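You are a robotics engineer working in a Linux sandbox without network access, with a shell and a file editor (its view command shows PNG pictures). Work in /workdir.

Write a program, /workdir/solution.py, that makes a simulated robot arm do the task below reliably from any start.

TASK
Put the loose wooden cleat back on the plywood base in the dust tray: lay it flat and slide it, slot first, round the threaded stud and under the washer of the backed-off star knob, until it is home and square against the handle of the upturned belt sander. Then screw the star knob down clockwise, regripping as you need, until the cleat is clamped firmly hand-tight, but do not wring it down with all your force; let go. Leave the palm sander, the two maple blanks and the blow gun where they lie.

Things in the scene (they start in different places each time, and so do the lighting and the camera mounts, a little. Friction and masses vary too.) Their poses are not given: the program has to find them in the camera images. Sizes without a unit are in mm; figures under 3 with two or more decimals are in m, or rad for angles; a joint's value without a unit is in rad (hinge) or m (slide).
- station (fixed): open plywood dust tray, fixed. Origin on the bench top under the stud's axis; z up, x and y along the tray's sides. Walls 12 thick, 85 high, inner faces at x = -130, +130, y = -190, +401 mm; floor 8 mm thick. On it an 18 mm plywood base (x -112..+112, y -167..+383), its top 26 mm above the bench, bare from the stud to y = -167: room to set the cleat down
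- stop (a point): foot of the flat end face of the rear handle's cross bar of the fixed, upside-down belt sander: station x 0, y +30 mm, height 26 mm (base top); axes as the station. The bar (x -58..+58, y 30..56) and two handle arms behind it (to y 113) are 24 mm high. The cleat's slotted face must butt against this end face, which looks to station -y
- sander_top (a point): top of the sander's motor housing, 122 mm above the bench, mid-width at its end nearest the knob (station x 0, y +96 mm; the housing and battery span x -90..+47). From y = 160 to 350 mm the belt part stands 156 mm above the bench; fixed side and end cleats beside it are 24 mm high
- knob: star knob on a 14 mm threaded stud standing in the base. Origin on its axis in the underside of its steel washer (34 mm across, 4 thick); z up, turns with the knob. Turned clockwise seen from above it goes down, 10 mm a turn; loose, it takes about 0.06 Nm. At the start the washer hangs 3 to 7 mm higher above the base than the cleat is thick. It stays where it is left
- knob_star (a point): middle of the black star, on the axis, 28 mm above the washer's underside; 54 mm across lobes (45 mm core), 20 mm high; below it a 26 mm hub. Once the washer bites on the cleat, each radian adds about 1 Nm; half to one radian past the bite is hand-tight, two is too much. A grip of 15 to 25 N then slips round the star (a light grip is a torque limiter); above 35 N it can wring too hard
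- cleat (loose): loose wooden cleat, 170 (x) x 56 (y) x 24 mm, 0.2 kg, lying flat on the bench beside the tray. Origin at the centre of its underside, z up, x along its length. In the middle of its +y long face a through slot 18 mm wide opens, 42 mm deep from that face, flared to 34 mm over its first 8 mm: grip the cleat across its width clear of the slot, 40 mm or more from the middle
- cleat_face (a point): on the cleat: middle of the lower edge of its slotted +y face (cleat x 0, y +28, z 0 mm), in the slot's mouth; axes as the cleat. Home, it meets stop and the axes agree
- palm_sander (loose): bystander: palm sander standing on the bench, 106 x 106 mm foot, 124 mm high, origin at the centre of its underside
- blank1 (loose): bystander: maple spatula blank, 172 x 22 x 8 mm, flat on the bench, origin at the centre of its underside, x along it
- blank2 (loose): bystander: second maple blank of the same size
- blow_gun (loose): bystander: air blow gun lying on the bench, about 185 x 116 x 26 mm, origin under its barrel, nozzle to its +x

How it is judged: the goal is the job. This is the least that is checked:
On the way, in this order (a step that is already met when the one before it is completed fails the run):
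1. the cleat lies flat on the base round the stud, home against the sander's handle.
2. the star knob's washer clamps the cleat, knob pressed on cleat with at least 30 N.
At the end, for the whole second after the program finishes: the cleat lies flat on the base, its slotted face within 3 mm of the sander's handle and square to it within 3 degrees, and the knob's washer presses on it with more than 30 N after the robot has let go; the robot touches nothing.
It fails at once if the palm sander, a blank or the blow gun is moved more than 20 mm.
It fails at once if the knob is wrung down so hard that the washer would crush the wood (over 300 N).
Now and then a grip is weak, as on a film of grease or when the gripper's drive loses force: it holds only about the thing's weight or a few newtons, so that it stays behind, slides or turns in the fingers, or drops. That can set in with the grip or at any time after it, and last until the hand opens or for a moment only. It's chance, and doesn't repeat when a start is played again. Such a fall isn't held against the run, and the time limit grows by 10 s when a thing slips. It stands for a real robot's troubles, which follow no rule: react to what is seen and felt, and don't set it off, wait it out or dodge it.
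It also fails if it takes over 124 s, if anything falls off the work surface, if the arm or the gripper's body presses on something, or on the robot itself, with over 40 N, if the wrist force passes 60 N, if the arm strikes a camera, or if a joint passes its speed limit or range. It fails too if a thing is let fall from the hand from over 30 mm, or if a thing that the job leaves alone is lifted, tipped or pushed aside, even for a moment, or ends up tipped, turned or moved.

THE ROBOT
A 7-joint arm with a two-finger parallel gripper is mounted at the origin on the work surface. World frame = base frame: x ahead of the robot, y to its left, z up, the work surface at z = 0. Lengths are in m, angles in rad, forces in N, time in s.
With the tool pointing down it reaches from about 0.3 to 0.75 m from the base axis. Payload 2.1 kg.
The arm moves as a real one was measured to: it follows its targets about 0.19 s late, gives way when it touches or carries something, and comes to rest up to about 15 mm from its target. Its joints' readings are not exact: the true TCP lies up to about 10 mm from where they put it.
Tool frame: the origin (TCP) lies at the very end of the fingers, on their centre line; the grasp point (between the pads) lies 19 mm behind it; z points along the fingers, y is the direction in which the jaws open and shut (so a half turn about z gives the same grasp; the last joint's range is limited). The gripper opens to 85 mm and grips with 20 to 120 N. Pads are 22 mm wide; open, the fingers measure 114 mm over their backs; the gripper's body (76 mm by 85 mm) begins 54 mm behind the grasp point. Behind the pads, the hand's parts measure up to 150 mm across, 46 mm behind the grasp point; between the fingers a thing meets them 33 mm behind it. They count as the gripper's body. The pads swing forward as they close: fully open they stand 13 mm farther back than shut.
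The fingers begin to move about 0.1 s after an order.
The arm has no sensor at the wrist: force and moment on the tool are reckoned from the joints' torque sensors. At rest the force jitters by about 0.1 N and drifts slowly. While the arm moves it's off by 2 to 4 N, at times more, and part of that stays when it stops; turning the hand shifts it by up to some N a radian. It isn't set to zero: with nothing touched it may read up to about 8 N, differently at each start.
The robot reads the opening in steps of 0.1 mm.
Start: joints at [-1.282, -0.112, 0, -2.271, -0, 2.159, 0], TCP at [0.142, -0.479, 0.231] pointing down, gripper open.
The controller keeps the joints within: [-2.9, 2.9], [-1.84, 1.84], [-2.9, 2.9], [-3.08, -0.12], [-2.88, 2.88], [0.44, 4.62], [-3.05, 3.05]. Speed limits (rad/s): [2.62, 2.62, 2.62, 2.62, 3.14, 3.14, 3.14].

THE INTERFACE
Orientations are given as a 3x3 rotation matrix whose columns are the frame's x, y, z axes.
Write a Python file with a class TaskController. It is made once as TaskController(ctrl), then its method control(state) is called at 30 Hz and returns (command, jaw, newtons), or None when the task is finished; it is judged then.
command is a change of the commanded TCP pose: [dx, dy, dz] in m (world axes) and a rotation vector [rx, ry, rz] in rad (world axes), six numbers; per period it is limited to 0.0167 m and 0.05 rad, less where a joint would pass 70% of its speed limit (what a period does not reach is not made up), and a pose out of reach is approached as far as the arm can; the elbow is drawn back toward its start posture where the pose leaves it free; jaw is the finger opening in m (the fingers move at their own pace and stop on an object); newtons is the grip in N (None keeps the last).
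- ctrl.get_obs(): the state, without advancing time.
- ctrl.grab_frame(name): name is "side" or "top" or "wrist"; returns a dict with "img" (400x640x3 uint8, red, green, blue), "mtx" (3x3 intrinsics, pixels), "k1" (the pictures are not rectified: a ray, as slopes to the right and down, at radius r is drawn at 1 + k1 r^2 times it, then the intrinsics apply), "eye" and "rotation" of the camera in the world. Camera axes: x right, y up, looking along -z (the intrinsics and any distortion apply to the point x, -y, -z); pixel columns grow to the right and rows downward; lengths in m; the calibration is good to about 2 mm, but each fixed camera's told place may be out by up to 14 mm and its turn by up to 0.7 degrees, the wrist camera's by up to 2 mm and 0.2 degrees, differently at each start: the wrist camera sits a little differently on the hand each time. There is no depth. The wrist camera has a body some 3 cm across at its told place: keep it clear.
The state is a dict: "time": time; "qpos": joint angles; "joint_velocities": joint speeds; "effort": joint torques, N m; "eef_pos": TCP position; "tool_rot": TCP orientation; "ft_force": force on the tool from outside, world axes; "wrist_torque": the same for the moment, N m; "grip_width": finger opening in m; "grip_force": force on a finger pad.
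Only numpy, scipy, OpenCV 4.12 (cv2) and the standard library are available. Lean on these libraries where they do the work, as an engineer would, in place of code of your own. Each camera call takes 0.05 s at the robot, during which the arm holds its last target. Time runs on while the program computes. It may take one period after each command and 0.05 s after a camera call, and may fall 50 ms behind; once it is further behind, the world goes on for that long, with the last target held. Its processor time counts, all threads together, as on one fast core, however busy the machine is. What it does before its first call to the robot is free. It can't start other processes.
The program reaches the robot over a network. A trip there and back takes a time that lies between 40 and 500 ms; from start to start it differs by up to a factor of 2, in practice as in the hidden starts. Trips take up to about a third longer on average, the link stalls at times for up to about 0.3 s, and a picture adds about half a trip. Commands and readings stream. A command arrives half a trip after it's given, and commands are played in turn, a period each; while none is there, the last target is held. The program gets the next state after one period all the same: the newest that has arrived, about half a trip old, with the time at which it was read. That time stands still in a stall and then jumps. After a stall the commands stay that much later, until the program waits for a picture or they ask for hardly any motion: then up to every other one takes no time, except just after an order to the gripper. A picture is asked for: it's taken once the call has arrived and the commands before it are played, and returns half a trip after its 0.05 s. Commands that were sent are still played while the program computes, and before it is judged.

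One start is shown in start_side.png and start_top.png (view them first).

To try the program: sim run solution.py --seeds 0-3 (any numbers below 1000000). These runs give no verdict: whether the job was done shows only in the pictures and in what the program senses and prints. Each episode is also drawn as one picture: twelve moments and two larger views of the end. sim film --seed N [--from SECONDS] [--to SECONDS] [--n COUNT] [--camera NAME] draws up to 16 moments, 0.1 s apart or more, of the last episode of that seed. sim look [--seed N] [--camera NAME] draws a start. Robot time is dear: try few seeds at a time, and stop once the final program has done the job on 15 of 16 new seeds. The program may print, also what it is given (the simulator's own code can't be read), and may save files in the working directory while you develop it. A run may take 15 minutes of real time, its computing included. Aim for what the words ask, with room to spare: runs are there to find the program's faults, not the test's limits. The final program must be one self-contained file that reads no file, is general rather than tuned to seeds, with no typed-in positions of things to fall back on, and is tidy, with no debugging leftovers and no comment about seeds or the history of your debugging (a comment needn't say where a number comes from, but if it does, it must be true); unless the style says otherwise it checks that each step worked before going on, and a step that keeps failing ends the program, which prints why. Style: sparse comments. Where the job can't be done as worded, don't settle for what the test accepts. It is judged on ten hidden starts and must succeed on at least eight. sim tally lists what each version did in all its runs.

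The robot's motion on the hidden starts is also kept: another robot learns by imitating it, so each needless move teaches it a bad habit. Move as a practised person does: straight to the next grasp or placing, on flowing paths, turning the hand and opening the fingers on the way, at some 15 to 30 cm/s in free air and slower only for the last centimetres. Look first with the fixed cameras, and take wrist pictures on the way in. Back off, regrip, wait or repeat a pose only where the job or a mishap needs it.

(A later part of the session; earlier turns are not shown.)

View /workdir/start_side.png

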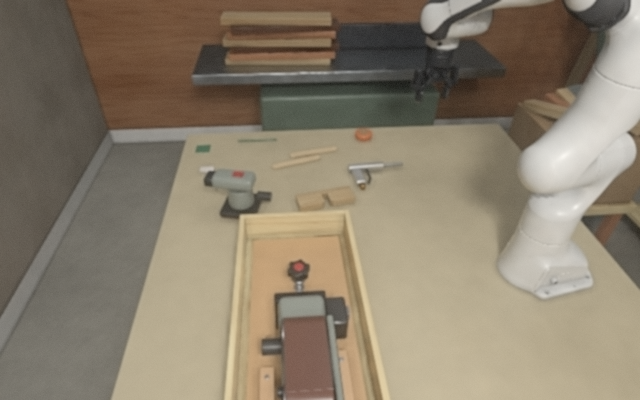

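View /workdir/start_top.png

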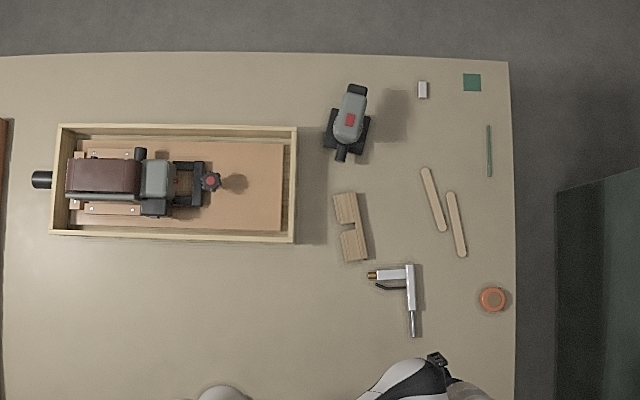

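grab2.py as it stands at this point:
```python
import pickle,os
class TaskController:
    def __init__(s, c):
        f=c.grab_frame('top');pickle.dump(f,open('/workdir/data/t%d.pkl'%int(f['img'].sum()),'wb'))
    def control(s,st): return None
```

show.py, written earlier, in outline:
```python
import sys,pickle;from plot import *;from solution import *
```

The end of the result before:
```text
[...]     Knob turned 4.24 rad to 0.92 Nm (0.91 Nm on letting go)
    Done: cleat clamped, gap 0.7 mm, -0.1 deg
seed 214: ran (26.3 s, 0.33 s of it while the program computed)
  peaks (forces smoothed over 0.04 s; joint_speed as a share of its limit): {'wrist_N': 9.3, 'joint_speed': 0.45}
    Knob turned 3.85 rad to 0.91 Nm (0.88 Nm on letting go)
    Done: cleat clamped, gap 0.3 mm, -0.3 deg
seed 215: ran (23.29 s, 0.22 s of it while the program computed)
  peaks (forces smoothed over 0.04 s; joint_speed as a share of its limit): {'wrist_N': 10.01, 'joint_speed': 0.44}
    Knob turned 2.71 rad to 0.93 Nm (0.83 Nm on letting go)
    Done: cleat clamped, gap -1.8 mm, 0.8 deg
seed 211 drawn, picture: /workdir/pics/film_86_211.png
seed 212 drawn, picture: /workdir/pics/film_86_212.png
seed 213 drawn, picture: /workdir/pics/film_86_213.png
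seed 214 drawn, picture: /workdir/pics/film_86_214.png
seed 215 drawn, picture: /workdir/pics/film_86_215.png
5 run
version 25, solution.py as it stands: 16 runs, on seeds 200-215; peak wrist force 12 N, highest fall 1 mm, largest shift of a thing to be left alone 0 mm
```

```bash
cd /workdir; cp solution.py v25.bak; sim run grab2.py --seeds 210 | tail -1; cat > t8.py <<'E'
from show import *
import glob,os
fn=max(glob.glob('data/t*.pkl'),key=os.path.getmtime);print(fn);f=pickle.load(open(fn,'rb'));v=View(f);S,q=find_station(v);print(S.pos,S.yaw,q)
mask=v.without(S.at(TRAY_BODY));med=np.median(v.redness[mask>0]);wood=(v.redness>med+.045)*mask;print(med)
for c in cv2.findContours(wood,cv2.RETR_EXTERNAL,cv2.CHAIN_APPROX_NONE)[0]:
    if len(c)>60: print(len(c),cv2.minAreaRect(v.on_plane(c,THICK)[:,:2].astype('f')))
z=lambda im:cv2.resize(im[80:320,250:500],None,fx=2.5,fy=2.5,interpolation=cv2.INTER_NEAREST)
cv2.imwrite('pics/w.png',np.hstack([z(f['img'][...,::-1]),z(np.dstack([np.clip(v.redness*900,0,255).astype('u1')]*3)),z(np.dstack([wood*255]*3))]))
E
python3 t8.py
```

View /workdir/pics/w.png

```text
1 run
data/t95565623.pkl
[ 0.588  0.054 -0.004] 0.048465334910948704 1.0
0.050465822
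74 ((0.08993455767631531, 0.5824505686759949), (0.0062909796833992004, 0.09686598926782608), 86.41446685791016)
85 ((0.30052247643470764, -0.7003005146980286), (0.08018869906663895, 0.07296712696552277), 87.72843170166016)
222 ((0.46419376134872437, -0.3691372871398926), (0.09165114164352417, 0.17843148112297058), 88.5456314086914)
66 ((0.6964184641838074, 0.5932695269584656), (0.09104310721158981, 0.0064197713509202), 5.05467414855957)
```

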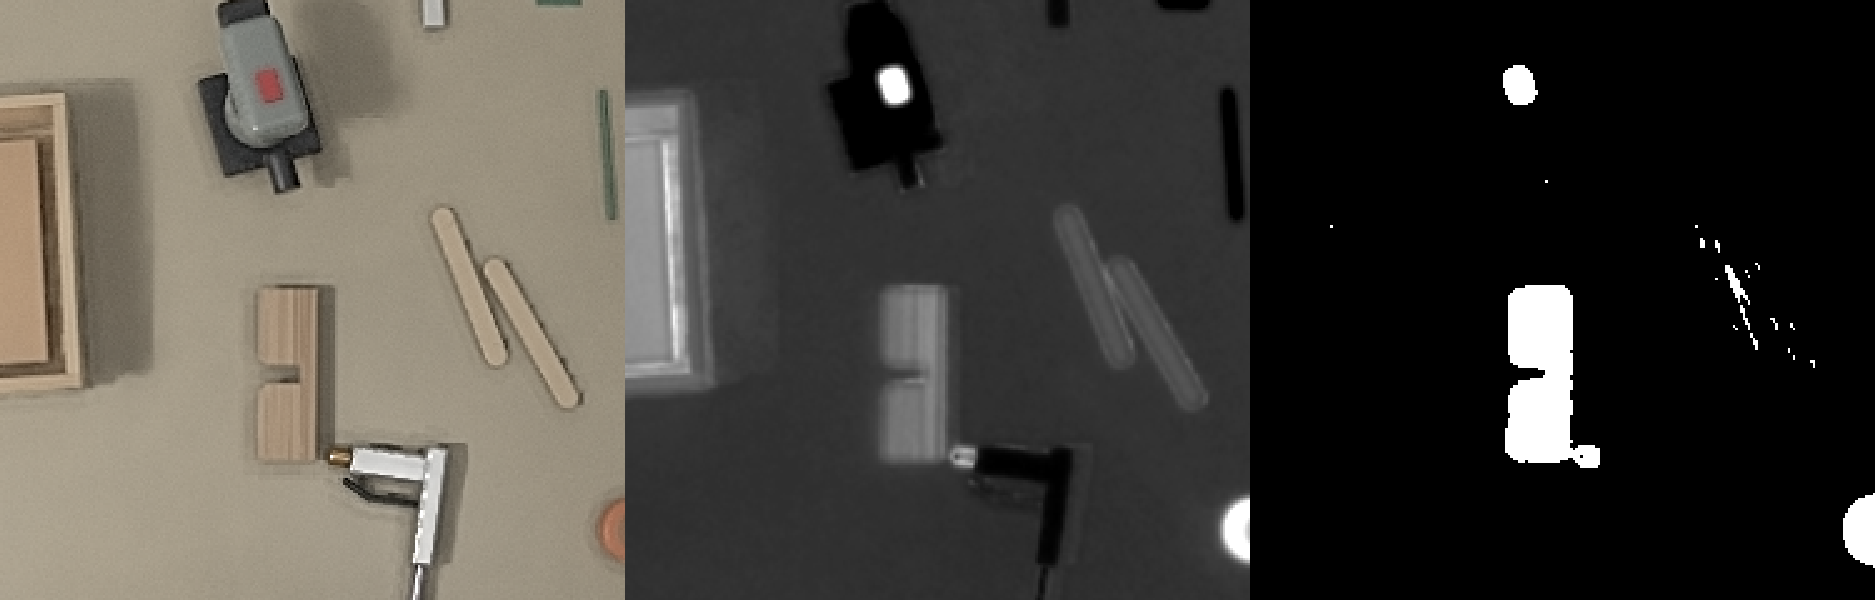

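```bash
cd /workdir; md5sum solution.py v25.bak; grep -n "def find_cleat_on_bench" -A75 solution.py; cat t7.py; cat t8.py; cat ed.py
```

```text
f2f27ec1d242b026aa1a2bd29de19d61  solution.py
f2f27ec1d242b026aa1a2bd29de19d61  v25.bak
300:def find_cleat_on_bench(view, station):
301-    """The cleat is the blob of its size that is redder than the bench, or None."""
302-    mask = view.without(station.at(TRAY_BODY))
303-    wood = (view.redness > np.median(view.redness[mask > 0]) + 0.045) * mask
304-    best = (0.045, None)
305-    for contour in cv2.findContours(wood, cv2.RETR_EXTERNAL, cv2.CHAIN_APPROX_NONE)[0]:
306-        if len(contour) > 80:
307-            centre, size, angle = cv2.minAreaRect(view.on_plane(contour, THICK)[:, :2].astype(np.float32))
308-            misfit = abs(max(size) - 0.175) + 1.5 * abs(min(size) - 0.061)
309-            if misfit < best[0]:
310-                best = (misfit, Pose.flat(*centre, station.pos[2], np.radians(angle + 90 * (size[0] < size[1]))))
311-    if best[1] is None:
312-        return None
313-    near = grid(best[1], (0.008, 0.002), (0.008, 0.002), (0, 1), (0.06, 0.03))
314-    return view.search(CLEAT_TOP, np.vstack([near, near + [0, 0, 0, np.pi]]), view.clear, 1.0)
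315-
316-
317-def find_grey_things(view):
318-    """Points on the palm sander and the blow gun, at the height where the fingers would meet them."""
319-    warmth, light = (np.percentile(image, 65) for image in (view.warmth, view.light))
320-    grey = (view.warmth < 0.5 * warmth) | ((view.warmth < warmth) & (view.light < light - 0.55))
321-    rows, cols = np.nonzero(cv2.morphologyEx(grey.astype(np.uint8), cv2.MORPH_OPEN, np.ones((3, 3))))
322-    return view.on_plane(np.c_[cols, rows], 0.05)
323-
324-
325-def fit_cleat(view, candidates, mask):
326-    start = view.search(CLEAT_TOP, candidates, mask)
327-    sigma = [0.01, 0.01, 0.005, 0.003, 0.003, 0.1]
328-    return view.fit(cleat_edges(start.local(view.camera.pos)), start, sigma, mask)
329-
330-
331-def find_fallen_cleat(view, station, middle):
332-    """The better of the best fits on the bench and on the base, each with the station's own edges masked."""
333-    bench = grid(middle, (0.102, 0.006), (0.21, 0.006), (0, 1), (np.pi, 0.08))
334-    bench = bench[station.local(bench[:, :3])[:, 1] < -0.225]
335-    base = grid(station.times(Pose.flat(0, -0.08, BASE_Z)), (0.066, 0.006), (0.084, 0.006), (0, 1), (np.pi, 0.08))
336-    borders = [box(*sides, BASE_Z, BASE_Z) for sides in
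337-               ((-0.116, -0.108, -0.171, 0.1), (0.108, 0.116, -0.171, 0.1), (-0.116, 0.116, -0.171, -0.163))]
338-    on_base = view.without(*(station.at(body) for body in (KNOB_BODY, *borders)))
339-    on_base[view.without(station.at(box(-0.108, 0.108, -0.163, 0.03, BASE_Z, BASE_Z + THICK))) > 0] = 0
340-    fits = []
341-    for places, mask in ((bench, view.without(station.at(TRAY_BODY))), (base, on_base)):
342-        near = grid(view.search(CLEAT_TOP, places, mask, 2.5), (0.008, 0.002), (0.008, 0.002), (0, 1), (0.08, 0.02))
343-        fits.append(fit_cleat(view, np.vstack([near, near + [0, 0, 0, np.pi]]), mask))
344-    return max(fits, key=lambda fit: fit[1])
345-
346-
347-def fit_station(view, guess, mask, reach):
348-    near = grid(guess, (reach, 0.002), (reach, 0.002), (reach / 4, reach / 4), (2 * reach, 0.012))
349-    edges = station_edges(guess.local(view.camera.pos))
350-    start = view.search(edges[::2], near, mask)
351-    return view.fit(edges, start, [0.005, 0.005, 0.005, 0.003, 0.003, 0.02], mask, (4, 3, 2))
352-
353-
354-def lobe_yaw(view, station):
355-    turns = grid(station, (0, 1), (0, 1), (0.006, 0.001), (LOBE / 2, 0.03))
356-    return view.search(STAR, turns, view.clear, 1.0).yaw
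357-
358-
359-# ---------------------------------------------------------------- the arm
360-
361-def kinematics(q):
362-    """TCP pose, Jacobian at the TCP and Jacobian at the flange."""
363-    frame, frames = np.eye(4), []
364-    for (a, d, sa), angle in zip(LINKS, q):
365-        ca, c, s = 1 - abs(sa), np.cos(angle), np.sin(angle)
366-        frame = frame @ [[c, -s, 0, a], [s * ca, c * ca, -sa, -d * sa], [s * sa, c * sa, ca, d * ca], [0, 0, 0, 1]]
367-        frames.append(frame)
368-    axes, origins = np.array(frames)[:, :3, 2], np.array(frames)[:, :3, 3]
369-    tcp = Pose(origins[-1] + LINK7 * axes[-1], frame[:3, :3])
370-    jacobian = lambda point: np.vstack([np.cross(axes, point - origins).T, axes.T])
371-    return tcp, jacobian(tcp.pos), jacobian(tcp.at([0, 0, -FLANGE]))
372-
373-
374-class Servo:
375-    """Turns wanted poses into commands, leading each joint by what its friction holds back."""
from show import *
import glob
fr=[pickle.load(open(f,'rb')) for f in glob.glob('data/t*.pkl')]+[pickle.load(open(f,'rb'))['top'] for f in glob.glob('data/s*.pkl')];ims=[]
for f in fr:
    v=View(f);c=object.__new__(TaskController);c.station,q=find_station(v);c.cleat=find_cleat_on_bench(v,c.station);c.grey=find_grey_things(v)
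    g=c.cleat.local(c.grey);g=g[(abs(g[:,1])<.062)&(g[:,0]>0)]
    print(round(q,2),np.round([c.station.yaw,c.cleat.yaw],2),c.cleat.pos[:2],c.free_grip(),g[:,0].min().round(3),np.percentile(v.warmth,65).round(2),end=' || ' if len(ims)%2==0 else '\n')
    im=f['img'][...,::-1].copy();u=v.project(c.grey).round().astype(int).clip(0,[639,399]);im[u[:,1],u[:,0],0]=255
    cv2.polylines(im,[v.project(c.cleat.at(np.c_[CLEAT,np.full(10,THICK)])).round().astype('i4')],True,(0,255,0));ims.append(im[60:320,230:500])
cv2.imwrite('pics/w.png',np.vstack([np.hstack(ims[i:i+7]) for i in range(0,42,7)]))
for k in range(26):
    L,F,fits,S=load(k);v=View(F[0][2]);s,_=find_station(v);c=find_cleat_on_bench(v,s);e=fits[1][2]-c.pos;print((1000*e).round(),(1000*(S.pos-s.pos-e)).round(),round(S.yaw-s.yaw,3),end='; ')
from show import *
import glob,os
fn=max(glob.glob('data/t*.pkl'),key=os.path.getmtime);print(fn);f=pickle.load(open(fn,'rb'));v=View(f);S,q=find_station(v);print(S.pos,S.yaw,q)
mask=v.without(S.at(TRAY_BODY));med=np.median(v.redness[mask>0]);wood=(v.redness>med+.045)*mask;print(med)
for c in cv2.findContours(wood,cv2.RETR_EXTERNAL,cv2.CHAIN_APPROX_NONE)[0]:
    if len(c)>60: print(len(c),cv2.minAreaRect(v.on_plane(c,THICK)[:,:2].astype('f')))
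z=lambda im:cv2.resize(im[80:320,250:500],None,fx=2.5,fy=2.5,interpolation=cv2.INTER_NEAREST)
cv2.imwrite('pics/w.png',np.hstack([z(f['img'][...,::-1]),z(np.dstack([np.clip(v.redness*900,0,255).astype('u1')]*3)),z(np.dstack([wood*255]*3))]))
def edit(*pairs,fn='solution.py'):
    s=open(fn).read()
    for a,b in zip(pairs[::2],pairs[1::2]):
        assert s.count(a)==1,(s.count(a),a)
        s=s.replace(a,b)
    open(fn,'w').write(s)
```

```bash
cd /workdir; cat > e26.py <<'E'
from ed import edit
edit('''    best = (0.045, None)
    for contour in cv2.findContours(wood, cv2.RETR_EXTERNAL, cv2.CHAIN_APPROX_NONE)[0]:
''','''    disc = cv2.getStructuringElement(cv2.MORPH_ELLIPSE, (15, 15))
    # The slot filled in, and thin things that touch the cleat cut off.
    core = cv2.morphologyEx(cv2.morphologyEx(wood, cv2.MORPH_CLOSE, disc), cv2.MORPH_OPEN, disc)
    blobs = [cv2.findContours(image, cv2.RETR_EXTERNAL, cv2.CHAIN_APPROX_NONE)[0] for image in (wood, core)]
    best = (0.045, None)
    for contour in (*blobs[0], *blobs[1]):
''')
E
python3 e26.py; cp v25.bak old25.py
cat > t9.py <<'E'
from show import *
import glob, old25, solution as new
fr=[(f,pickle.load(open(f,'rb'))) for f in glob.glob('data/t*.pkl')]+[(f,pickle.load(open(f,'rb'))['top']) for f in glob.glob('data/s*.pkl')]
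for k in range(26):
    try: fr.append((k,load(k)[1][0][2]))
    except Exception as e: pass
for n,f in fr:
    v=new.View(f);s,_=new.find_station(v);a=old25.find_cleat_on_bench(v,s);b=new.find_cleat_on_bench(v,s)
    if a is None:
        print(n,'old none',b.pos,b.yaw); im=f['img'][...,::-1].copy()
        cv2.polylines(im,[v.project(b.at(np.c_[CLEAT,np.full(10,THICK)])).round().astype('i4')],True,(0,255,0));cv2.imwrite('pics/w.png',cv2.resize(im[60:320,230:500],None,fx=3,fy=3))
    else: print((1000*(a.pos-b.pos))[:2].round(1),round((a.yaw-b.yaw+np.pi)%(2*np.pi)-np.pi,3),end='; ')
E
python3 t9.py
```

View /workdir/pics/w.png

```text
[0. 0.] 0.0; [1.3 0.3] 0.0; [ 1.5 -1.3] 0.005; [0. 0.] 0.0; [0. 0.] 0.0; [0. 0.] 0.0; [-0.1  0. ] 0.0; [0.2 0.4] 0.0; [-0.3  1.9] -0.003; [-0.3 -0.1] 0.0; [-0.9  1.1] 0.009; [-1.3  0.9] -0.02; [-1.5  0.2] 0.003; [0.1 0.2] -0.023; [0. 0.] 0.0; [0. 0.] 0.0; [0. 0.] 0.0; [0. 0.] 0.0; data/t95565623.pkl old none [ 0.467 -0.355 -0.004] -0.05399335036690569
[0. 0.] 0.0; [-1.5 -1.6] -0.0; [0. 0.] 0.0; [0.6 0.4] -0.006; [0. 0.] 0.0; [0. 0.] 0.0; [0. 0.] 0.0; [0. 0.] 0.0; [-0.  0.] -0.001; [0. 0.] 0.0; [ 0. -0.] 0.0; [0. 0.] -0.0; [0. 0.] 0.0; [0. 0.] 0.0; [1.8 0. ] -0.003; [0. 0.] 0.0; [0. 0.] 0.0; [0. 0.] 0.0; [0. 0.] 0.0; [-0.1  0. ] 0.0; [0. 0.] 0.0; [0. 0.] 0.0; [0. 0.] 0.0; [-0.  -0.1] 0.0; [1.8 0. ] -0.003; [0. 0.] 0.0; [0. 0.] 0.0; [0. 0.] 0.0; [0. 0.] 0.0; [-0.  -0.1] 0.0; [0. 0.] 0.0; [-0.1  0. ] 0.0; [-0.   0.2] 0.004; [0. 0.] 0.0; [0. 0.] 0.0; [0. 0.] 0.0; [0. 0.] 0.0; [-1.3 -0.9] 0.009; [0. 0.] 0.0; [0. 0.] 0.0; [0. 0.] 0.0; [0. 0.] 0.0; [ 0.2 -1.8] 0.004; [-0.1  0. ] 0.0; [ 0.2 -1.8] 0.004; [0. 0.] 0.0; [ 0.8 -0.2] 0.0; [ 0.2 -1.8] 0.004; [ 1.8 -1.6] -0.007; [ 1.8 -1.6] -0.007;
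```

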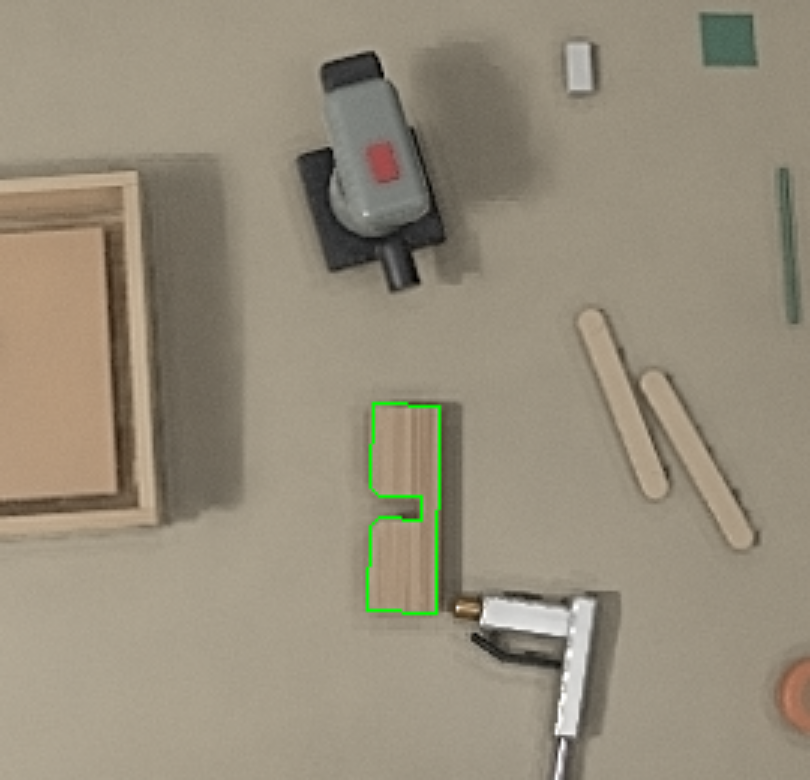

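```bash
cd /workdir; grep -n "class View" -A115 solution.py; cat > t10.py <<'E'
from show import *
import glob, solution as new
fr=[(f,pickle.load(open(f,'rb'))) for f in glob.glob('data/t*.pkl')]+[(f,pickle.load(open(f,'rb'))['top']) for f in glob.glob('data/s*.pkl')]
for n,f in fr:
    v=new.View(f);s,_=new.find_station(v)
    mask=v.without(s.at(TRAY_BODY));wood=(v.redness>np.median(v.redness[mask>0])+.045)*mask
    disc=cv2.getStructuringElement(cv2.MORPH_ELLIPSE,(15,15));core=cv2.morphologyEx(cv2.morphologyEx(wood,cv2.MORPH_CLOSE,disc),cv2.MORPH_OPEN,disc)
    o=[]
    for im in wood,core:
        m=[]
        for c in cv2.findContours(im,cv2.RETR_EXTERNAL,cv2.CHAIN_APPROX_NONE)[0]:
            if len(c)>80:
                z=cv2.minAreaRect(v.on_plane(c,THICK)[:,:2].astype('f'))[1];m.append(round(1000*(abs(max(z)-.175)+1.5*abs(min(z)-.061))))
        o.append(sorted(m)[:3])
    print(o,end=' ')
E
python3 t10.py
```

```text
181:class View:
182-    """One calibrated picture, and the means to find edge models in it."""
183-
184-    def __init__(self, frame):
185-        self.camera = Pose(np.array(frame["eye"]), np.array(frame["rotation"]))
186-        self.mtx, self.k1 = np.array(frame["mtx"]), frame["k1"]
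187-        r, g, b = cv2.split(cv2.log(cv2.GaussianBlur(frame["img"].astype(np.float32), (0, 0), 0.8) + 8))
188-        self.light, self.redness, self.warmth = g, r - g, r - b
189-        self.colour = cv2.merge([g, 4 * (r - g), 2 * (g - b)])
190-        dx, dy = (cv2.Sobel(self.colour, -1, *order, scale=0.25) for order in ((1, 0), (0, 1)))
191-        xx, xy, yy = (cv2.transform(t, np.ones((1, 3))) for t in (dx * dx, dx * dy, dy * dy))
192-        self.direction = cv2.merge([(xx - yy) / (xx + yy + 0.01), 2 * xy / (xx + yy + 0.01)])
193-        self.clear = np.zeros(g.shape, np.uint8)
194-        self.clear[4:-4, 4:-4] = 1
195-
196-    @property
197-    def tool(self):
198-        return self.camera.times(Pose(CAMERA_POS, CAMERA_ROT).inverse())
199-
200-    def project(self, points):
201-        c = self.camera.local(points)
202-        xy = c[..., :2] * [1, -1] / np.maximum(-c[..., 2:], 1e-3)
203-        xy = xy * (1 + self.k1 * np.minimum(xy[..., :1] ** 2 + xy[..., 1:] ** 2, 2))
204-        return xy * np.diag(self.mtx)[:2] + self.mtx[:2, 2]
205-
206-    def on_plane(self, pixels, z):
207-        pixels = np.reshape(pixels, (-1, 1, 2)).astype(float)
208-        xy = cv2.undistortPoints(pixels, self.mtx, np.array([self.k1, 0, 0, 0]))[:, 0]
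209-        rays = np.c_[xy * [1, -1], -np.ones(len(xy))] @ self.camera.rot.T
210-        return self.camera.pos + rays * (z - self.camera.pos[2]) / rays[:, 2:]
211-
212-    def without(self, *bodies):
213-        """A mask of the pixels that these convex bodies do not hide."""
214-        mask = self.clear.copy()
215-        for points in bodies:
216-            cv2.fillConvexPoly(mask, cv2.convexHull(self.project(points).astype(np.int32)), 0)
217-        return mask
218-
219-    def hide_hand(self, width):
220-        half = width / 2
221-        parts = [box(-0.038, 0.038, -0.04, 0.04, -0.105, -0.1)]
222-        for side in (-1, 1):
223-            parts += [box(-0.013, 0.013, side * half, side * (half + 0.012), -0.05, -0.003),
224-                      box(-0.015, 0.015, side * half, side * (half + 0.035), -0.09, -0.048),
225-                      box(-0.02, 0.02, side * 0.012, side * half, -0.1, -0.075)]
226-        self.clear = self.without(*(self.tool.at(part) for part in parts))
227-
228-    def search(self, edges, candidates, mask, blur=1.5):
229-        """The candidate (x, y, z, yaw) whose edges are best borne out."""
230-        field = cv2.GaussianBlur(self.direction * mask[..., None], (0, 0), blur)
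231-        best = (-np.inf, None)
232-        for yaw in np.unique(candidates[:, 3]):
233-            places = candidates[candidates[:, 3] == yaw, :3]
234-            points, tangents = edges[:, :3] @ rot_z(yaw).T, edges[:, 3:] @ rot_z(yaw).T
235-            middle = points + places.mean(0)
236-            along = self.project(middle + 1e-3 * tangents) - self.project(middle)
237-            double = 2 * np.arctan2(along[:, 1], along[:, 0])
238-            seen = sample(field, self.project(points + places[:, None]))
239-            score = -(seen[..., 0] @ np.cos(double) + seen[..., 1] @ np.sin(double))
240-            if score.max() > best[0]:
241-                best = (score.max(), Pose.flat(*places[score.argmax()], yaw))
242-        return best[1]
243-
244-    def fit(self, edges, start, sigma, mask, reaches=(5, 3, 2)):
245-        """Refine a pose. Also gives the share of visible edge found, in the worse of the model's two directions."""
246-        x = np.zeros(6)
247-        for reach in reaches:
248-            pose = start.shifted(x * sigma)
249-            pixels = self.project(pose.at(edges[:, :3]))
250-            visible = sample(mask, pixels[None])[0] > 0
251-            if visible.sum() < 20:
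252-                return start, 0.0
253-            model, pixels = edges[visible], pixels[visible]
254-            along = self.project(pose.at(model[:, :3] + 1e-3 * model[:, 3:])) - pixels
255-            along /= np.linalg.norm(along, axis=1, keepdims=True)
256-            normal = along[:, ::-1] * [1, -1]
257-            offset, found = self.nearest_edges(pixels, along, normal, reach)
258-
259-            def misses(x):
260-                moved = self.project(start.shifted(x * sigma).at(model[:, :3])) - pixels
261-                return (moved * normal).sum(1) - offset
262-
263-            def residuals(x, scale=0.3 * reach):
264-                miss = misses(x)[found] / scale
265-                return np.r_[scale * miss / np.sqrt(np.hypot(1, miss)), x]
266-
267-            x = least_squares(residuals, x, method="lm", max_nfev=50).x
268-        pixels = pixels + normal * (misses(x) + offset)[:, None]
269-        seen = sample(cv2.GaussianBlur(self.direction, (0, 0), 0.8), pixels[None])[0]
270-        double = 2 * np.arctan2(normal[:, 1], normal[:, 0])
271-        good = seen[:, 0] * np.cos(double) + seen[:, 1] * np.sin(double) > 0.2
272-        lengthwise = np.abs(model[:, 3]) > 0.7
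273-        support = min(good[part].sum() / max(part.sum(), 6) for part in (lengthwise, ~lengthwise))
274-        return start.shifted(x * sigma), support
275-
276-    def nearest_edges(self, pixels, along, normal, reach):
277-        steps = np.arange(-reach - 1.5, reach + 1.6, 0.5)
278-        lines = pixels[:, None] + steps[:, None] * normal[:, None]
279-        colour = sum(sample(self.colour, lines + shift * along[:, None]) for shift in (-3, -1, 1, 3)) / 4
280-        slope, steps = np.linalg.norm(colour[:, 4:] - colour[:, :-4], axis=2), steps[2:-2]
281-        crests = slope[:, 1:-1] * (slope[:, 1:-1] >= np.maximum(slope[:, :-2], slope[:, 2:]))
282-        peak = (crests * np.exp(-0.5 * (steps[1:-1] / reach) ** 2)).argmax(1) + 1
283-        before, top, after = (slope[np.arange(len(peak)), peak + i] for i in (-1, 0, 1))
284-        found = (top >= before) & (top >= after) & (top > 0.04)
285-        return steps[peak] + found * 0.25 * (before - after) / np.minimum(before - 2 * top + after, -1e-6), found
286-
287-
288-# ---------------------------------------------------------------- finding things
289-
290-def find_station(view):
291-    """The knob's red cap is the red spot that has the tray's rim round it."""
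292-    spot = cv2.GaussianBlur(view.redness, (0, 0), 2.5) - cv2.GaussianBlur(view.redness, (0, 0), 6)
293-    rows, cols = np.nonzero(spot == cv2.dilate(spot, np.ones((15, 15))))
294-    caps = view.on_plane(np.c_[cols, rows][np.argsort(-spot[rows, cols])[:5]], CAP_Z)
295-    candidates = np.array([(x, y, 0, yaw) for x, y, _ in caps for yaw in np.radians(np.arange(-180, 180, 1.5))])
296-    start = view.search(RIM, candidates, view.clear)
[[13, 113, 616], [13, 113, 168]] [[10, 117, 130], [10, 89, 117]] [[12, 107, 551], [10, 110, 585]] [[11, 108, 571], [12, 111, 606]] [[12, 113], [12, 113]] [[5, 110, 580], [10, 69, 113]] [[15, 113, 123], [15, 60, 113]] [[5, 117, 590], [4, 117, 607]] [[5, 114, 617], [4, 113, 114]] [[9, 110, 563], [9, 113, 569]] [[11, 113, 114], [11, 51, 114]] [[20, 111, 564], [18, 113, 567]] [[18, 98, 113], [17, 116]] [[10, 113, 128], [10, 96, 103]] [[14, 113, 594], [14, 113, 583]] [[15, 110, 597], [16, 112, 283]] [[5, 76, 110], [6, 112, 122]] [[13, 110, 248], [15, 107, 110]] [[49, 113], [10, 113]] [[8, 114, 600], [8, 59, 117]] [[14, 80, 101], [13, 116]] [[12, 114, 571], [12, 117, 597]] [[16, 111, 582], [14, 111, 612]] [[11, 114, 620], [12, 116, 612]] [[4, 110, 120], [6, 106, 111]] [[4, 113, 132], [4, 113]] [[16, 97, 111], [23, 113, 167]] [[18, 107, 140], [18, 69, 78]] [[7, 110, 613], [8, 57, 62]] [[8, 114, 595], [8, 114, 618]] [[11, 110, 578], [11, 110, 589]] [[8, 111, 588], [8, 111, 620]] [[17, 110, 591], [22, 110, 623]] [[26, 110, 128], [25, 113]] [[12, 117, 594], [14, 90, 120]] [[18, 109, 1816], [18, 113, 1877]] [[16, 111, 567], [16, 111, 600]] [[26, 111, 578], [26, 113, 568]] [[11, 116, 181], [11, 52, 116]] [[1, 113, 113], [5, 113]] [[16, 114, 162], [16, 54, 114]] [[13, 111, 184], [15, 109, 658]] [[17, 72, 110], [17, 109, 110]]
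```

```bash
cd /workdir; cat > e27.py <<'E'
from ed import edit
edit('''    best = (0.045, None)
    for contour in (*blobs[0], *blobs[1]):
''','''    places = []
    for contour in (*blobs[0], *blobs[1]):
''','''            misfit = abs(max(size) - 0.175) + 1.5 * abs(min(size) - 0.061)
            if misfit < best[0]:
                best = (misfit, Pose.flat(*centre, station.pos[2], np.radians(angle + 90 * (size[0] < size[1]))))
    if best[1] is None:
        return None
    near = grid(best[1], (0.008, 0.002), (0.008, 0.002), (0, 1), (0.06, 0.03))
''','''            if abs(max(size) - 0.175) + 1.5 * abs(min(size) - 0.061) < 0.045:
                places.append(Pose.flat(*centre, station.pos[2], np.radians(angle + 90 * (size[0] < size[1]))))
    if not places:
        return None
    near = np.vstack([grid(place, (0.008, 0.002), (0.008, 0.002), (0, 1), (0.06, 0.03)) for place in places])
''','"""The cleat is the blob of its size that is redder than the bench, or None."""','"""Of the blobs of its size that are redder than the bench, the one with the cleat\'s outline; or None."""')
E
python3 e27.py; python3 t9.py; echo; awk 'length>120' solution.py; sim run solution.py --seeds 210; sim run solution.py --seeds 216-219
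```

```text
[-0. -0.] -0.0; [0. 0.] 0.0; [ 1.5 -1.3] 0.005; [1.1 0.5] -0.03; [0. 0.] 0.0; [0. 0.] 0.0; [-0.1  0. ] 0.0; [0. 0.] 0.0; [0. 0.] 0.0; [-0.3 -0.1] 0.0; [0. 0.] 0.0; [0. 0.] 0.0; [-1.5  0.2] 0.003; [0. 0.] 0.0; [0.3 0.1] 0.0; [0. 0.] 0.0; [ 0.1 -0.1] 0.005; [0. 0.] 0.0; data/t95565623.pkl old none [ 0.467 -0.355 -0.004] -0.05399335036690569
[0. 0.] 0.0; [0. 0.] 0.0; [0. 0.] 0.0; [0. 0.] 0.0; [0. 0.] 0.0; [-1.3  1.5] 0.0; [0. 0.] 0.0; [0. 0.] 0.0; [-0.  0.] -0.001; [1.2 0. ] 0.0; [ 0. -0.] 0.0; [0. 0.] -0.0; [0. 0.] 0.0; [0. 0.] 0.0; [0. 0.] 0.0; [-1.  -0.1] 0.0; [0. 0.] 0.0; [0. 0.] 0.0; [0. 0.] 0.0; [-0.1  0. ] 0.0; [0.3 1.2] 0.002; [0. 0.] 0.0; [0.2 0.7] 0.0; [0. 0.] 0.0; [0. 0.] 0.0; [-1.  -0.1] 0.0; [0. 0.] 0.0; [0.2 0.7] 0.0; [0.3 1.2] 0.002; [0. 0.] 0.0; [0. 0.] 0.0; [-0.1  0. ] 0.0; [-0.   0.2] 0.004; [-0.3  0.3] 0.012; [0.5 0.1] -0.001; [0. 0.] 0.0; [0. 0.] 0.0; [0. 0.] 0.0; [0. 0.] 0.0; [0.5 0.1] -0.001; [0. 0.] 0.0; [-1.9  0. ] 0.0; [0. 0.] 0.0; [0. 0.] 0.0; [0. 0.] 0.0; [0. 0.] 0.0; [ 0.8 -0.2] 0.0; [0. 0.] 0.0; [0. 0.] 0.0; [0. 0.] 0.0; 
seed 210: ran (24.11 s, 0.07 s of it while the program computed)
  peaks (forces smoothed over 0.04 s; joint_speed as a share of its limit): {'wrist_N': 12.03, 'joint_speed': 0.44}
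  printed:
    Knob turned 3.05 rad to 1.18 Nm (0.99 Nm on letting go)
    Done: cleat clamped, gap 0.4 mm, 0.3 deg
seed 210 drawn, picture: /workdir/pics/film_88_210.png
1 run
seed 216: ran (25.44 s, 0.23 s of it while the program computed)
  peaks (forces smoothed over 0.04 s; joint_speed as a share of its limit): {'wrist_N': 10.18, 'joint_speed': 0.44}
  printed:
    Knob turned 4.82 rad to 0.90 Nm (0.93 Nm on letting go)
    Done: cleat clamped, gap 0.9 mm, 0.1 deg
seed 217: ran (23.52 s, 0.28 s of it while the program computed)
  peaks (forces smoothed over 0.04 s; joint_speed as a share of its limit): {'wrist_N': 12.1, 'joint_speed': 0.44}
  printed:
    Knob turned 2.66 rad to 0.90 Nm (0.68 Nm on letting go)
    Done: cleat clamped, gap -0.4 mm, 0.4 deg
seed 218: ran (26.36 s, 0.12 s of it while the program computed)
  peaks (forces smoothed over 0.04 s; joint_speed as a share of its limit): {'wrist_N': 9.9, 'joint_speed': 0.44}
  printed:
    Knob turned 3.27 rad to 1.03 Nm (1.00 Nm on letting go)
    Done: cleat clamped, gap 0.1 mm, 0.3 deg
seed 219: ran (23.22 s, 0.17 s of it while the program computed)
  peaks (forces smoothed over 0.04 s; joint_speed as a share of its limit): {'wrist_N': 10.12, 'joint_speed': 0.45}
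  printed:
    Knob turned 3.22 rad to 0.87 Nm (0.93 Nm on letting go)
    Done: cleat clamped, gap 0.3 mm, 0.2 deg
seed 216 drawn, picture: /workdir/pics/film_92_216.png
seed 217 drawn, picture: /workdir/pics/film_92_217.png
seed 218 drawn, picture: /workdir/pics/film_92_218.png
seed 219 drawn, picture: /workdir/pics/film_92_219.png
4 run
```

View /workdir/pics/film_88_210.png

```bash
cd /workdir; sim run solution.py --seeds 220-225 | grep -v drawn
```

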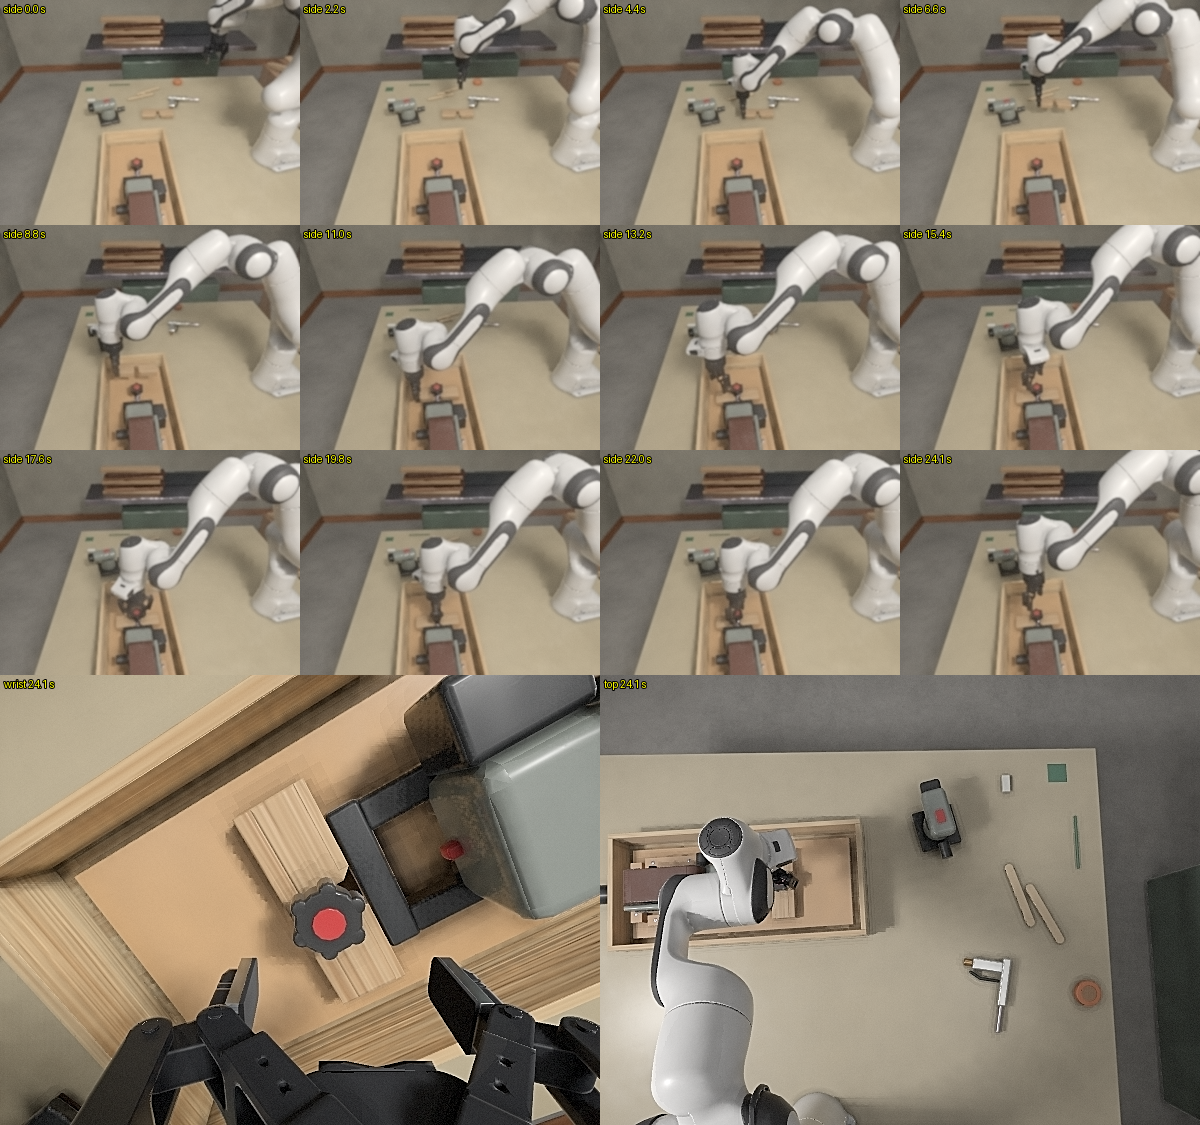

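```text
seed 220: ran (25.44 s, 0.15 s of it while the program computed)
  peaks (forces smoothed over 0.04 s; joint_speed as a share of its limit): {'wrist_N': 10.32, 'joint_speed': 0.44}
  printed:
    Knob turned 2.92 rad to 0.94 Nm (0.91 Nm on letting go)
    Done: cleat clamped, gap -2.3 mm, 0.3 deg
seed 221: ran (26.66 s, 0.12 s of it while the program computed)
  peaks (forces smoothed over 0.04 s; joint_speed as a share of its limit): {'wrist_N': 10.54, 'joint_speed': 0.44}
  printed:
    Knob turned 4.65 rad to 0.84 Nm (0.86 Nm on letting go)
    Done: cleat clamped, gap -3.1 mm, -0.1 deg
seed 222: ran (25.64 s, 0.17 s of it while the program computed)
  peaks (forces smoothed over 0.04 s; joint_speed as a share of its limit): {'wrist_N': 9.6, 'joint_speed': 0.45}
  printed:
    Knob turned 3.59 rad to 0.98 Nm (1.03 Nm on letting go)
    Done: cleat clamped, gap 0.5 mm, -0.3 deg
seed 223: ran (27.15 s, 0.36 s of it while the program computed)
  peaks (forces smoothed over 0.04 s; joint_speed as a share of its limit): {'wrist_N': 10.06, 'joint_speed': 0.43}
  printed:
    Knob turned 4.02 rad to 0.82 Nm (0.79 Nm on letting go)
    Done: cleat clamped, gap 1.4 mm, 0.3 deg
seed 224: ran (25.66 s, 0.05 s of it while the program computed)
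  peaks (forces smoothed over 0.04 s; joint_speed as a share of its limit): {'wrist_N': 10.11, 'joint_speed': 0.44}
  printed:
    Knob turned 4.13 rad to 0.88 Nm (0.94 Nm on letting go)
    Done: cleat clamped, gap 1.0 mm, -0.4 deg
seed 225: ran (26.44 s, 0.07 s of it while the program computed)
  peaks (forces smoothed over 0.04 s; joint_speed as a share of its limit): {'wrist_N': 11.6, 'joint_speed': 0.44}
  printed:
    Knob turned 4.14 rad to 1.05 Nm (1.14 Nm on letting go)
    Done: cleat clamped, gap 0.8 mm, 0.2 deg
6 run
```

```bash
cd /workdir; sim run solution.py --seeds 226-231 | grep -v drawn; python3 -c "
import cv2,glob
ims=[cv2.imread(sorted(glob.glob(f'pics/film_*_{s}.png'))[-1])[675:,:600] for s in range(216,232)]
import numpy as np
cv2.imwrite('pics/w.png',cv2.resize(np.vstack([np.hstack(ims[i:i+4]) for i in range(0,16,4)]),None,fx=.8,fy=.8,interpolation=cv2.INTER_AREA))"; sim tally solution.py | tail -5; md5sum solution.py
```

View /workdir/pics/w.png

```text
seed 226: ran (30.87 s, 0.21 s of it while the program computed)
  peaks (forces smoothed over 0.04 s; joint_speed as a share of its limit): {'wrist_N': 9.63, 'joint_speed': 0.44}
  printed:
    21.3 s: letting go of the knob relieved only 0.21 Nm
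    Knob turned 0.24 rad to 1.00 Nm (1.22 Nm on letting go)
    Done: cleat clamped, gap 0.0 mm, 0.3 deg
seed 227: ran (26.04 s, 0.26 s of it while the program computed)
  peaks (forces smoothed over 0.04 s; joint_speed as a share of its limit): {'wrist_N': 10.93, 'joint_speed': 0.44}
  printed:
    Knob turned 4.53 rad to 0.86 Nm (0.72 Nm on letting go)
    Done: cleat clamped, gap -0.7 mm, -0.4 deg
seed 228: ran (27.47 s, 0.49 s of it while the program computed)
  peaks (forces smoothed over 0.04 s; joint_speed as a share of its limit): {'wrist_N': 9.23, 'joint_speed': 0.44}
  printed:
    Knob turned 4.64 rad to 0.89 Nm (0.87 Nm on letting go)
    Done: cleat clamped, gap -0.7 mm, -0.1 deg
seed 229: ran (27.7 s, 0.22 s of it while the program computed)
  peaks (forces smoothed over 0.04 s; joint_speed as a share of its limit): {'wrist_N': 9.28, 'joint_speed': 0.44}
  printed:
    Knob turned 3.99 rad to 0.83 Nm (0.86 Nm on letting go)
    Done: cleat clamped, gap -0.1 mm, -0.0 deg
seed 230: ran (25.99 s)
  peaks (forces smoothed over 0.04 s; joint_speed as a share of its limit): {'wrist_N': 10.4, 'joint_speed': 0.45}
  printed:
    Knob turned 4.08 rad to 0.87 Nm (0.73 Nm on letting go)
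    Done: cleat clamped, gap 0.1 mm, -0.2 deg
seed 231: ran (21.97 s, 0.05 s of it while the program computed)
  peaks (forces smoothed over 0.04 s; joint_speed as a share of its limit): {'wrist_N': 10.4, 'joint_speed': 0.44}
  printed:
    Knob turned 2.63 rad to 0.94 Nm (0.75 Nm on letting go)
    Done: cleat clamped, gap 0.2 mm, 0.5 deg
6 run
version 22, inj.py: 1 runs, on seeds 24; peak wrist force 22 N, highest fall 24 mm, largest shift of a thing to be left alone 0 mm
version 23, inj.py: 1 runs, on seeds 24; peak wrist force 14 N, highest fall 20 mm, largest shift of a thing to be left alone 0 mm
version 24, grab2.py: 31 runs, on seeds 100-129,210; peak wrist force 0 N, highest fall 0 mm, largest shift of a thing to be left alone 0 mm
version 25, solution.py: 16 runs, on seeds 200-215; peak wrist force 12 N, highest fall 1 mm, largest shift of a thing to be left alone 0 mm
version 26, solution.py as it stands: 17 runs, on seeds 210,216-231; peak wrist force 12 N, highest fall 0 mm, largest shift of a thing to be left alone 0 mm
a26e5e0bc6e9b734b5c93f2aea864618  solution.py
```

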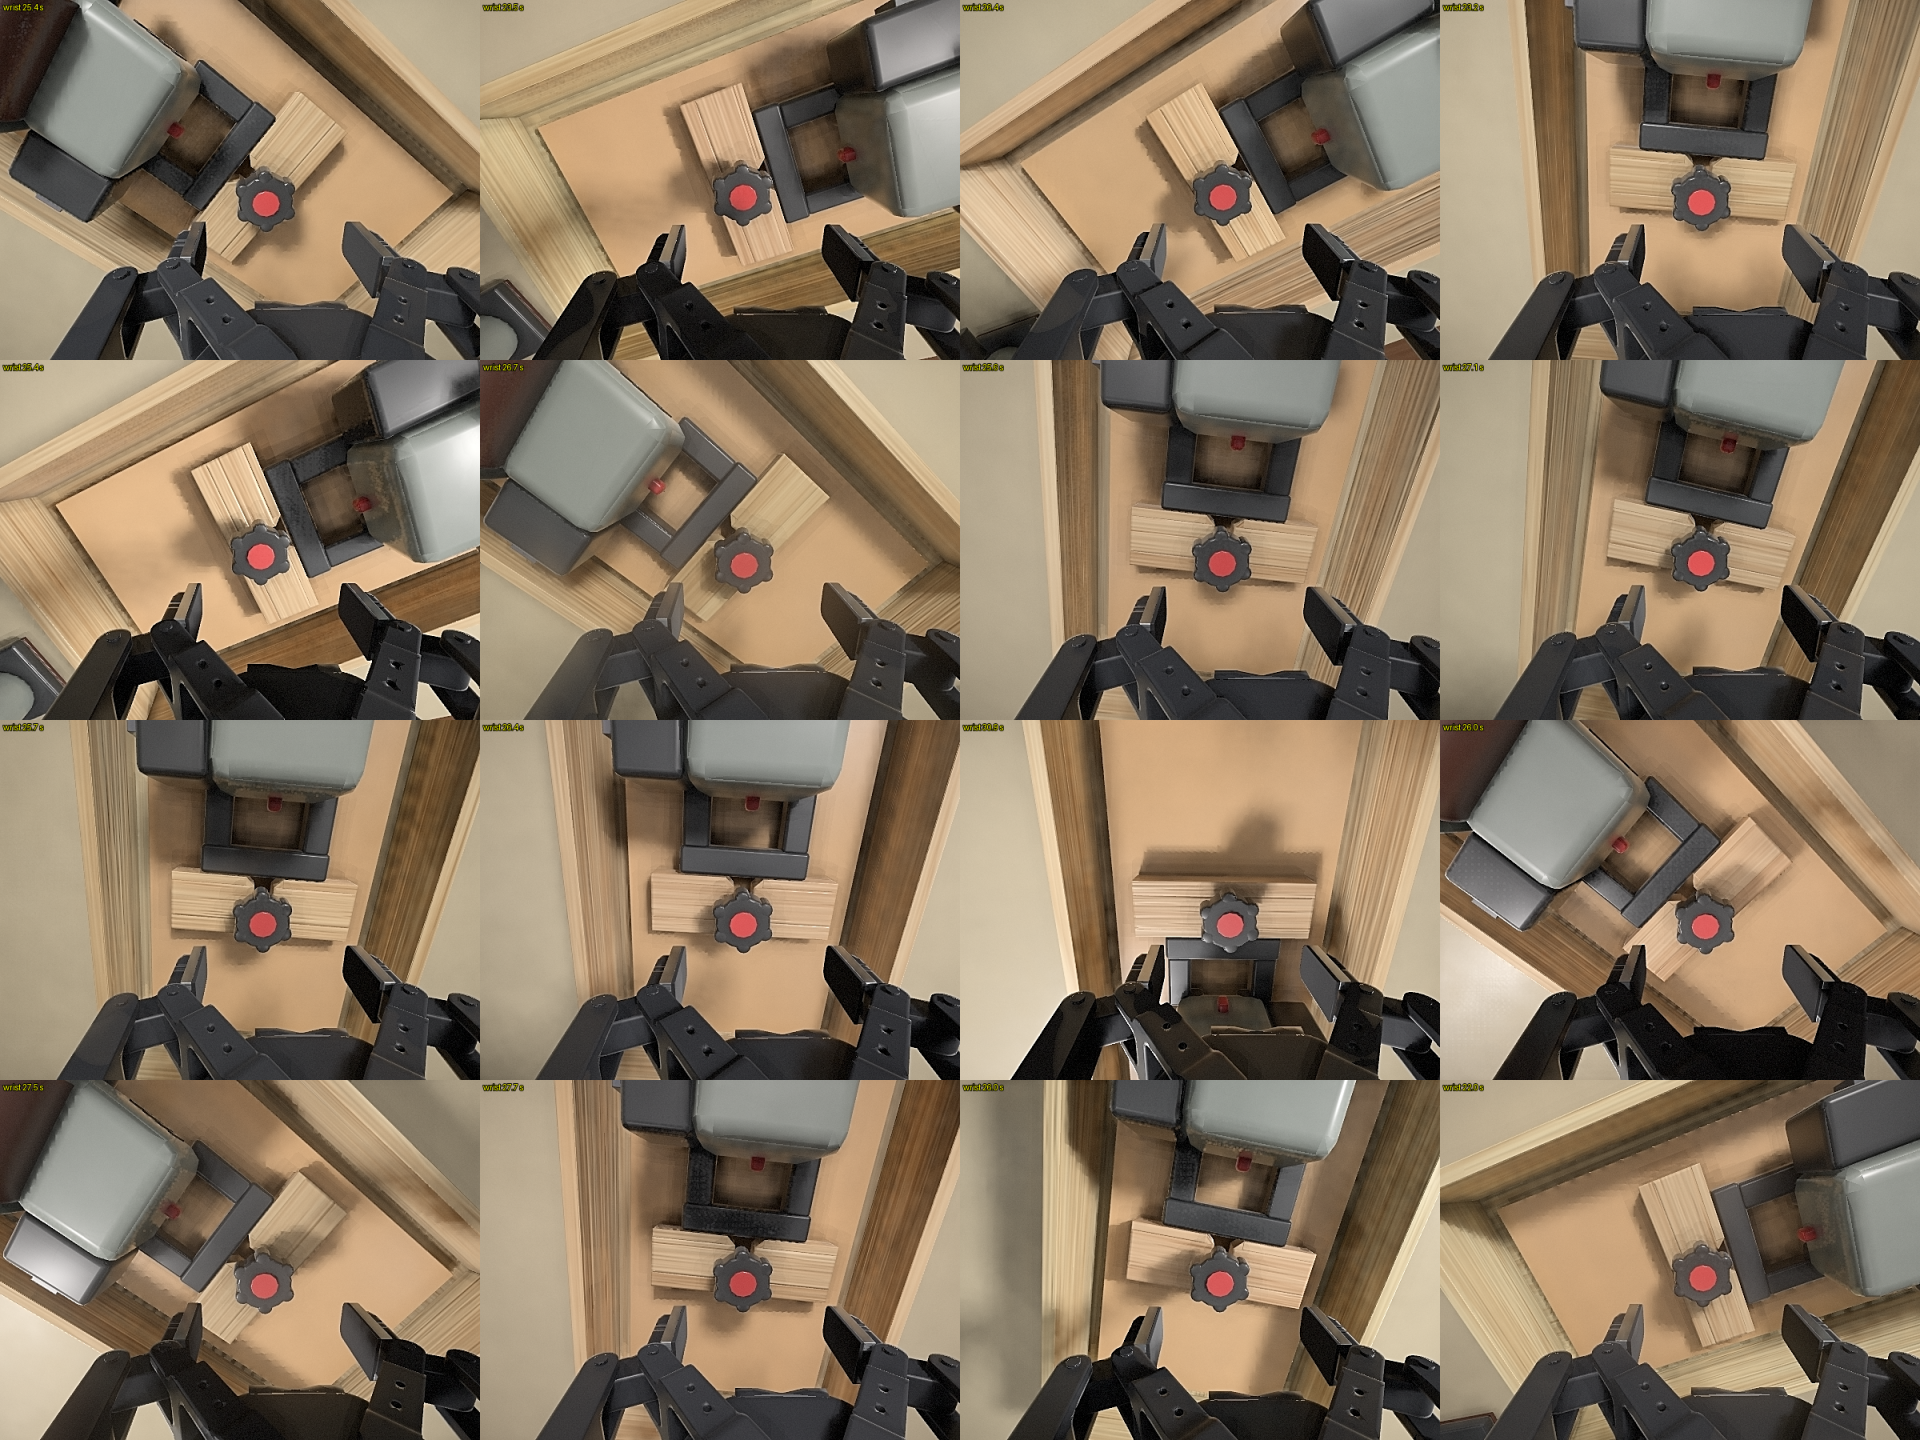

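```bash
cd /workdir; sed -n 300,320p solution.py; grep -nE "^(import|from) |open\(|pickle|seed|debug" solution.py; awk 'length>120' solution.py | wc -l; wc -l solution.py
```

```text
def find_cleat_on_bench(view, station):
    """Of the blobs of its size that are redder than the bench, the one with the cleat's outline; or None."""
    mask = view.without(station.at(TRAY_BODY))
    wood = (view.redness > np.median(view.redness[mask > 0]) + 0.045) * mask
    disc = cv2.getStructuringElement(cv2.MORPH_ELLIPSE, (15, 15))
    # The slot filled in, and thin things that touch the cleat cut off.
    core = cv2.morphologyEx(cv2.morphologyEx(wood, cv2.MORPH_CLOSE, disc), cv2.MORPH_OPEN, disc)
    blobs = [cv2.findContours(image, cv2.RETR_EXTERNAL, cv2.CHAIN_APPROX_NONE)[0] for image in (wood, core)]
    places = []
    for contour in (*blobs[0], *blobs[1]):
        if len(contour) > 80:
            centre, size, angle = cv2.minAreaRect(view.on_plane(contour, THICK)[:, :2].astype(np.float32))
            if abs(max(size) - 0.175) + 1.5 * abs(min(size) - 0.061) < 0.045:
                places.append(Pose.flat(*centre, station.pos[2], np.radians(angle + 90 * (size[0] < size[1]))))
    if not places:
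        return None
    near = np.vstack([grid(place, (0.008, 0.002), (0.008, 0.002), (0, 1), (0.06, 0.03)) for place in places])
    return view.search(CLEAT_TOP, np.vstack([near, near + [0, 0, 0, np.pi]]), view.clear, 1.0)


def find_grey_things(view):
2:from collections import deque
3:from typing import NamedTuple
5:import cv2
6:import numpy as np
7:from scipy.optimize import least_squares
8:from scipy.spatial.distance import cdist
9:from scipy.spatial.transform import Rotation
0
936 solution.py
```

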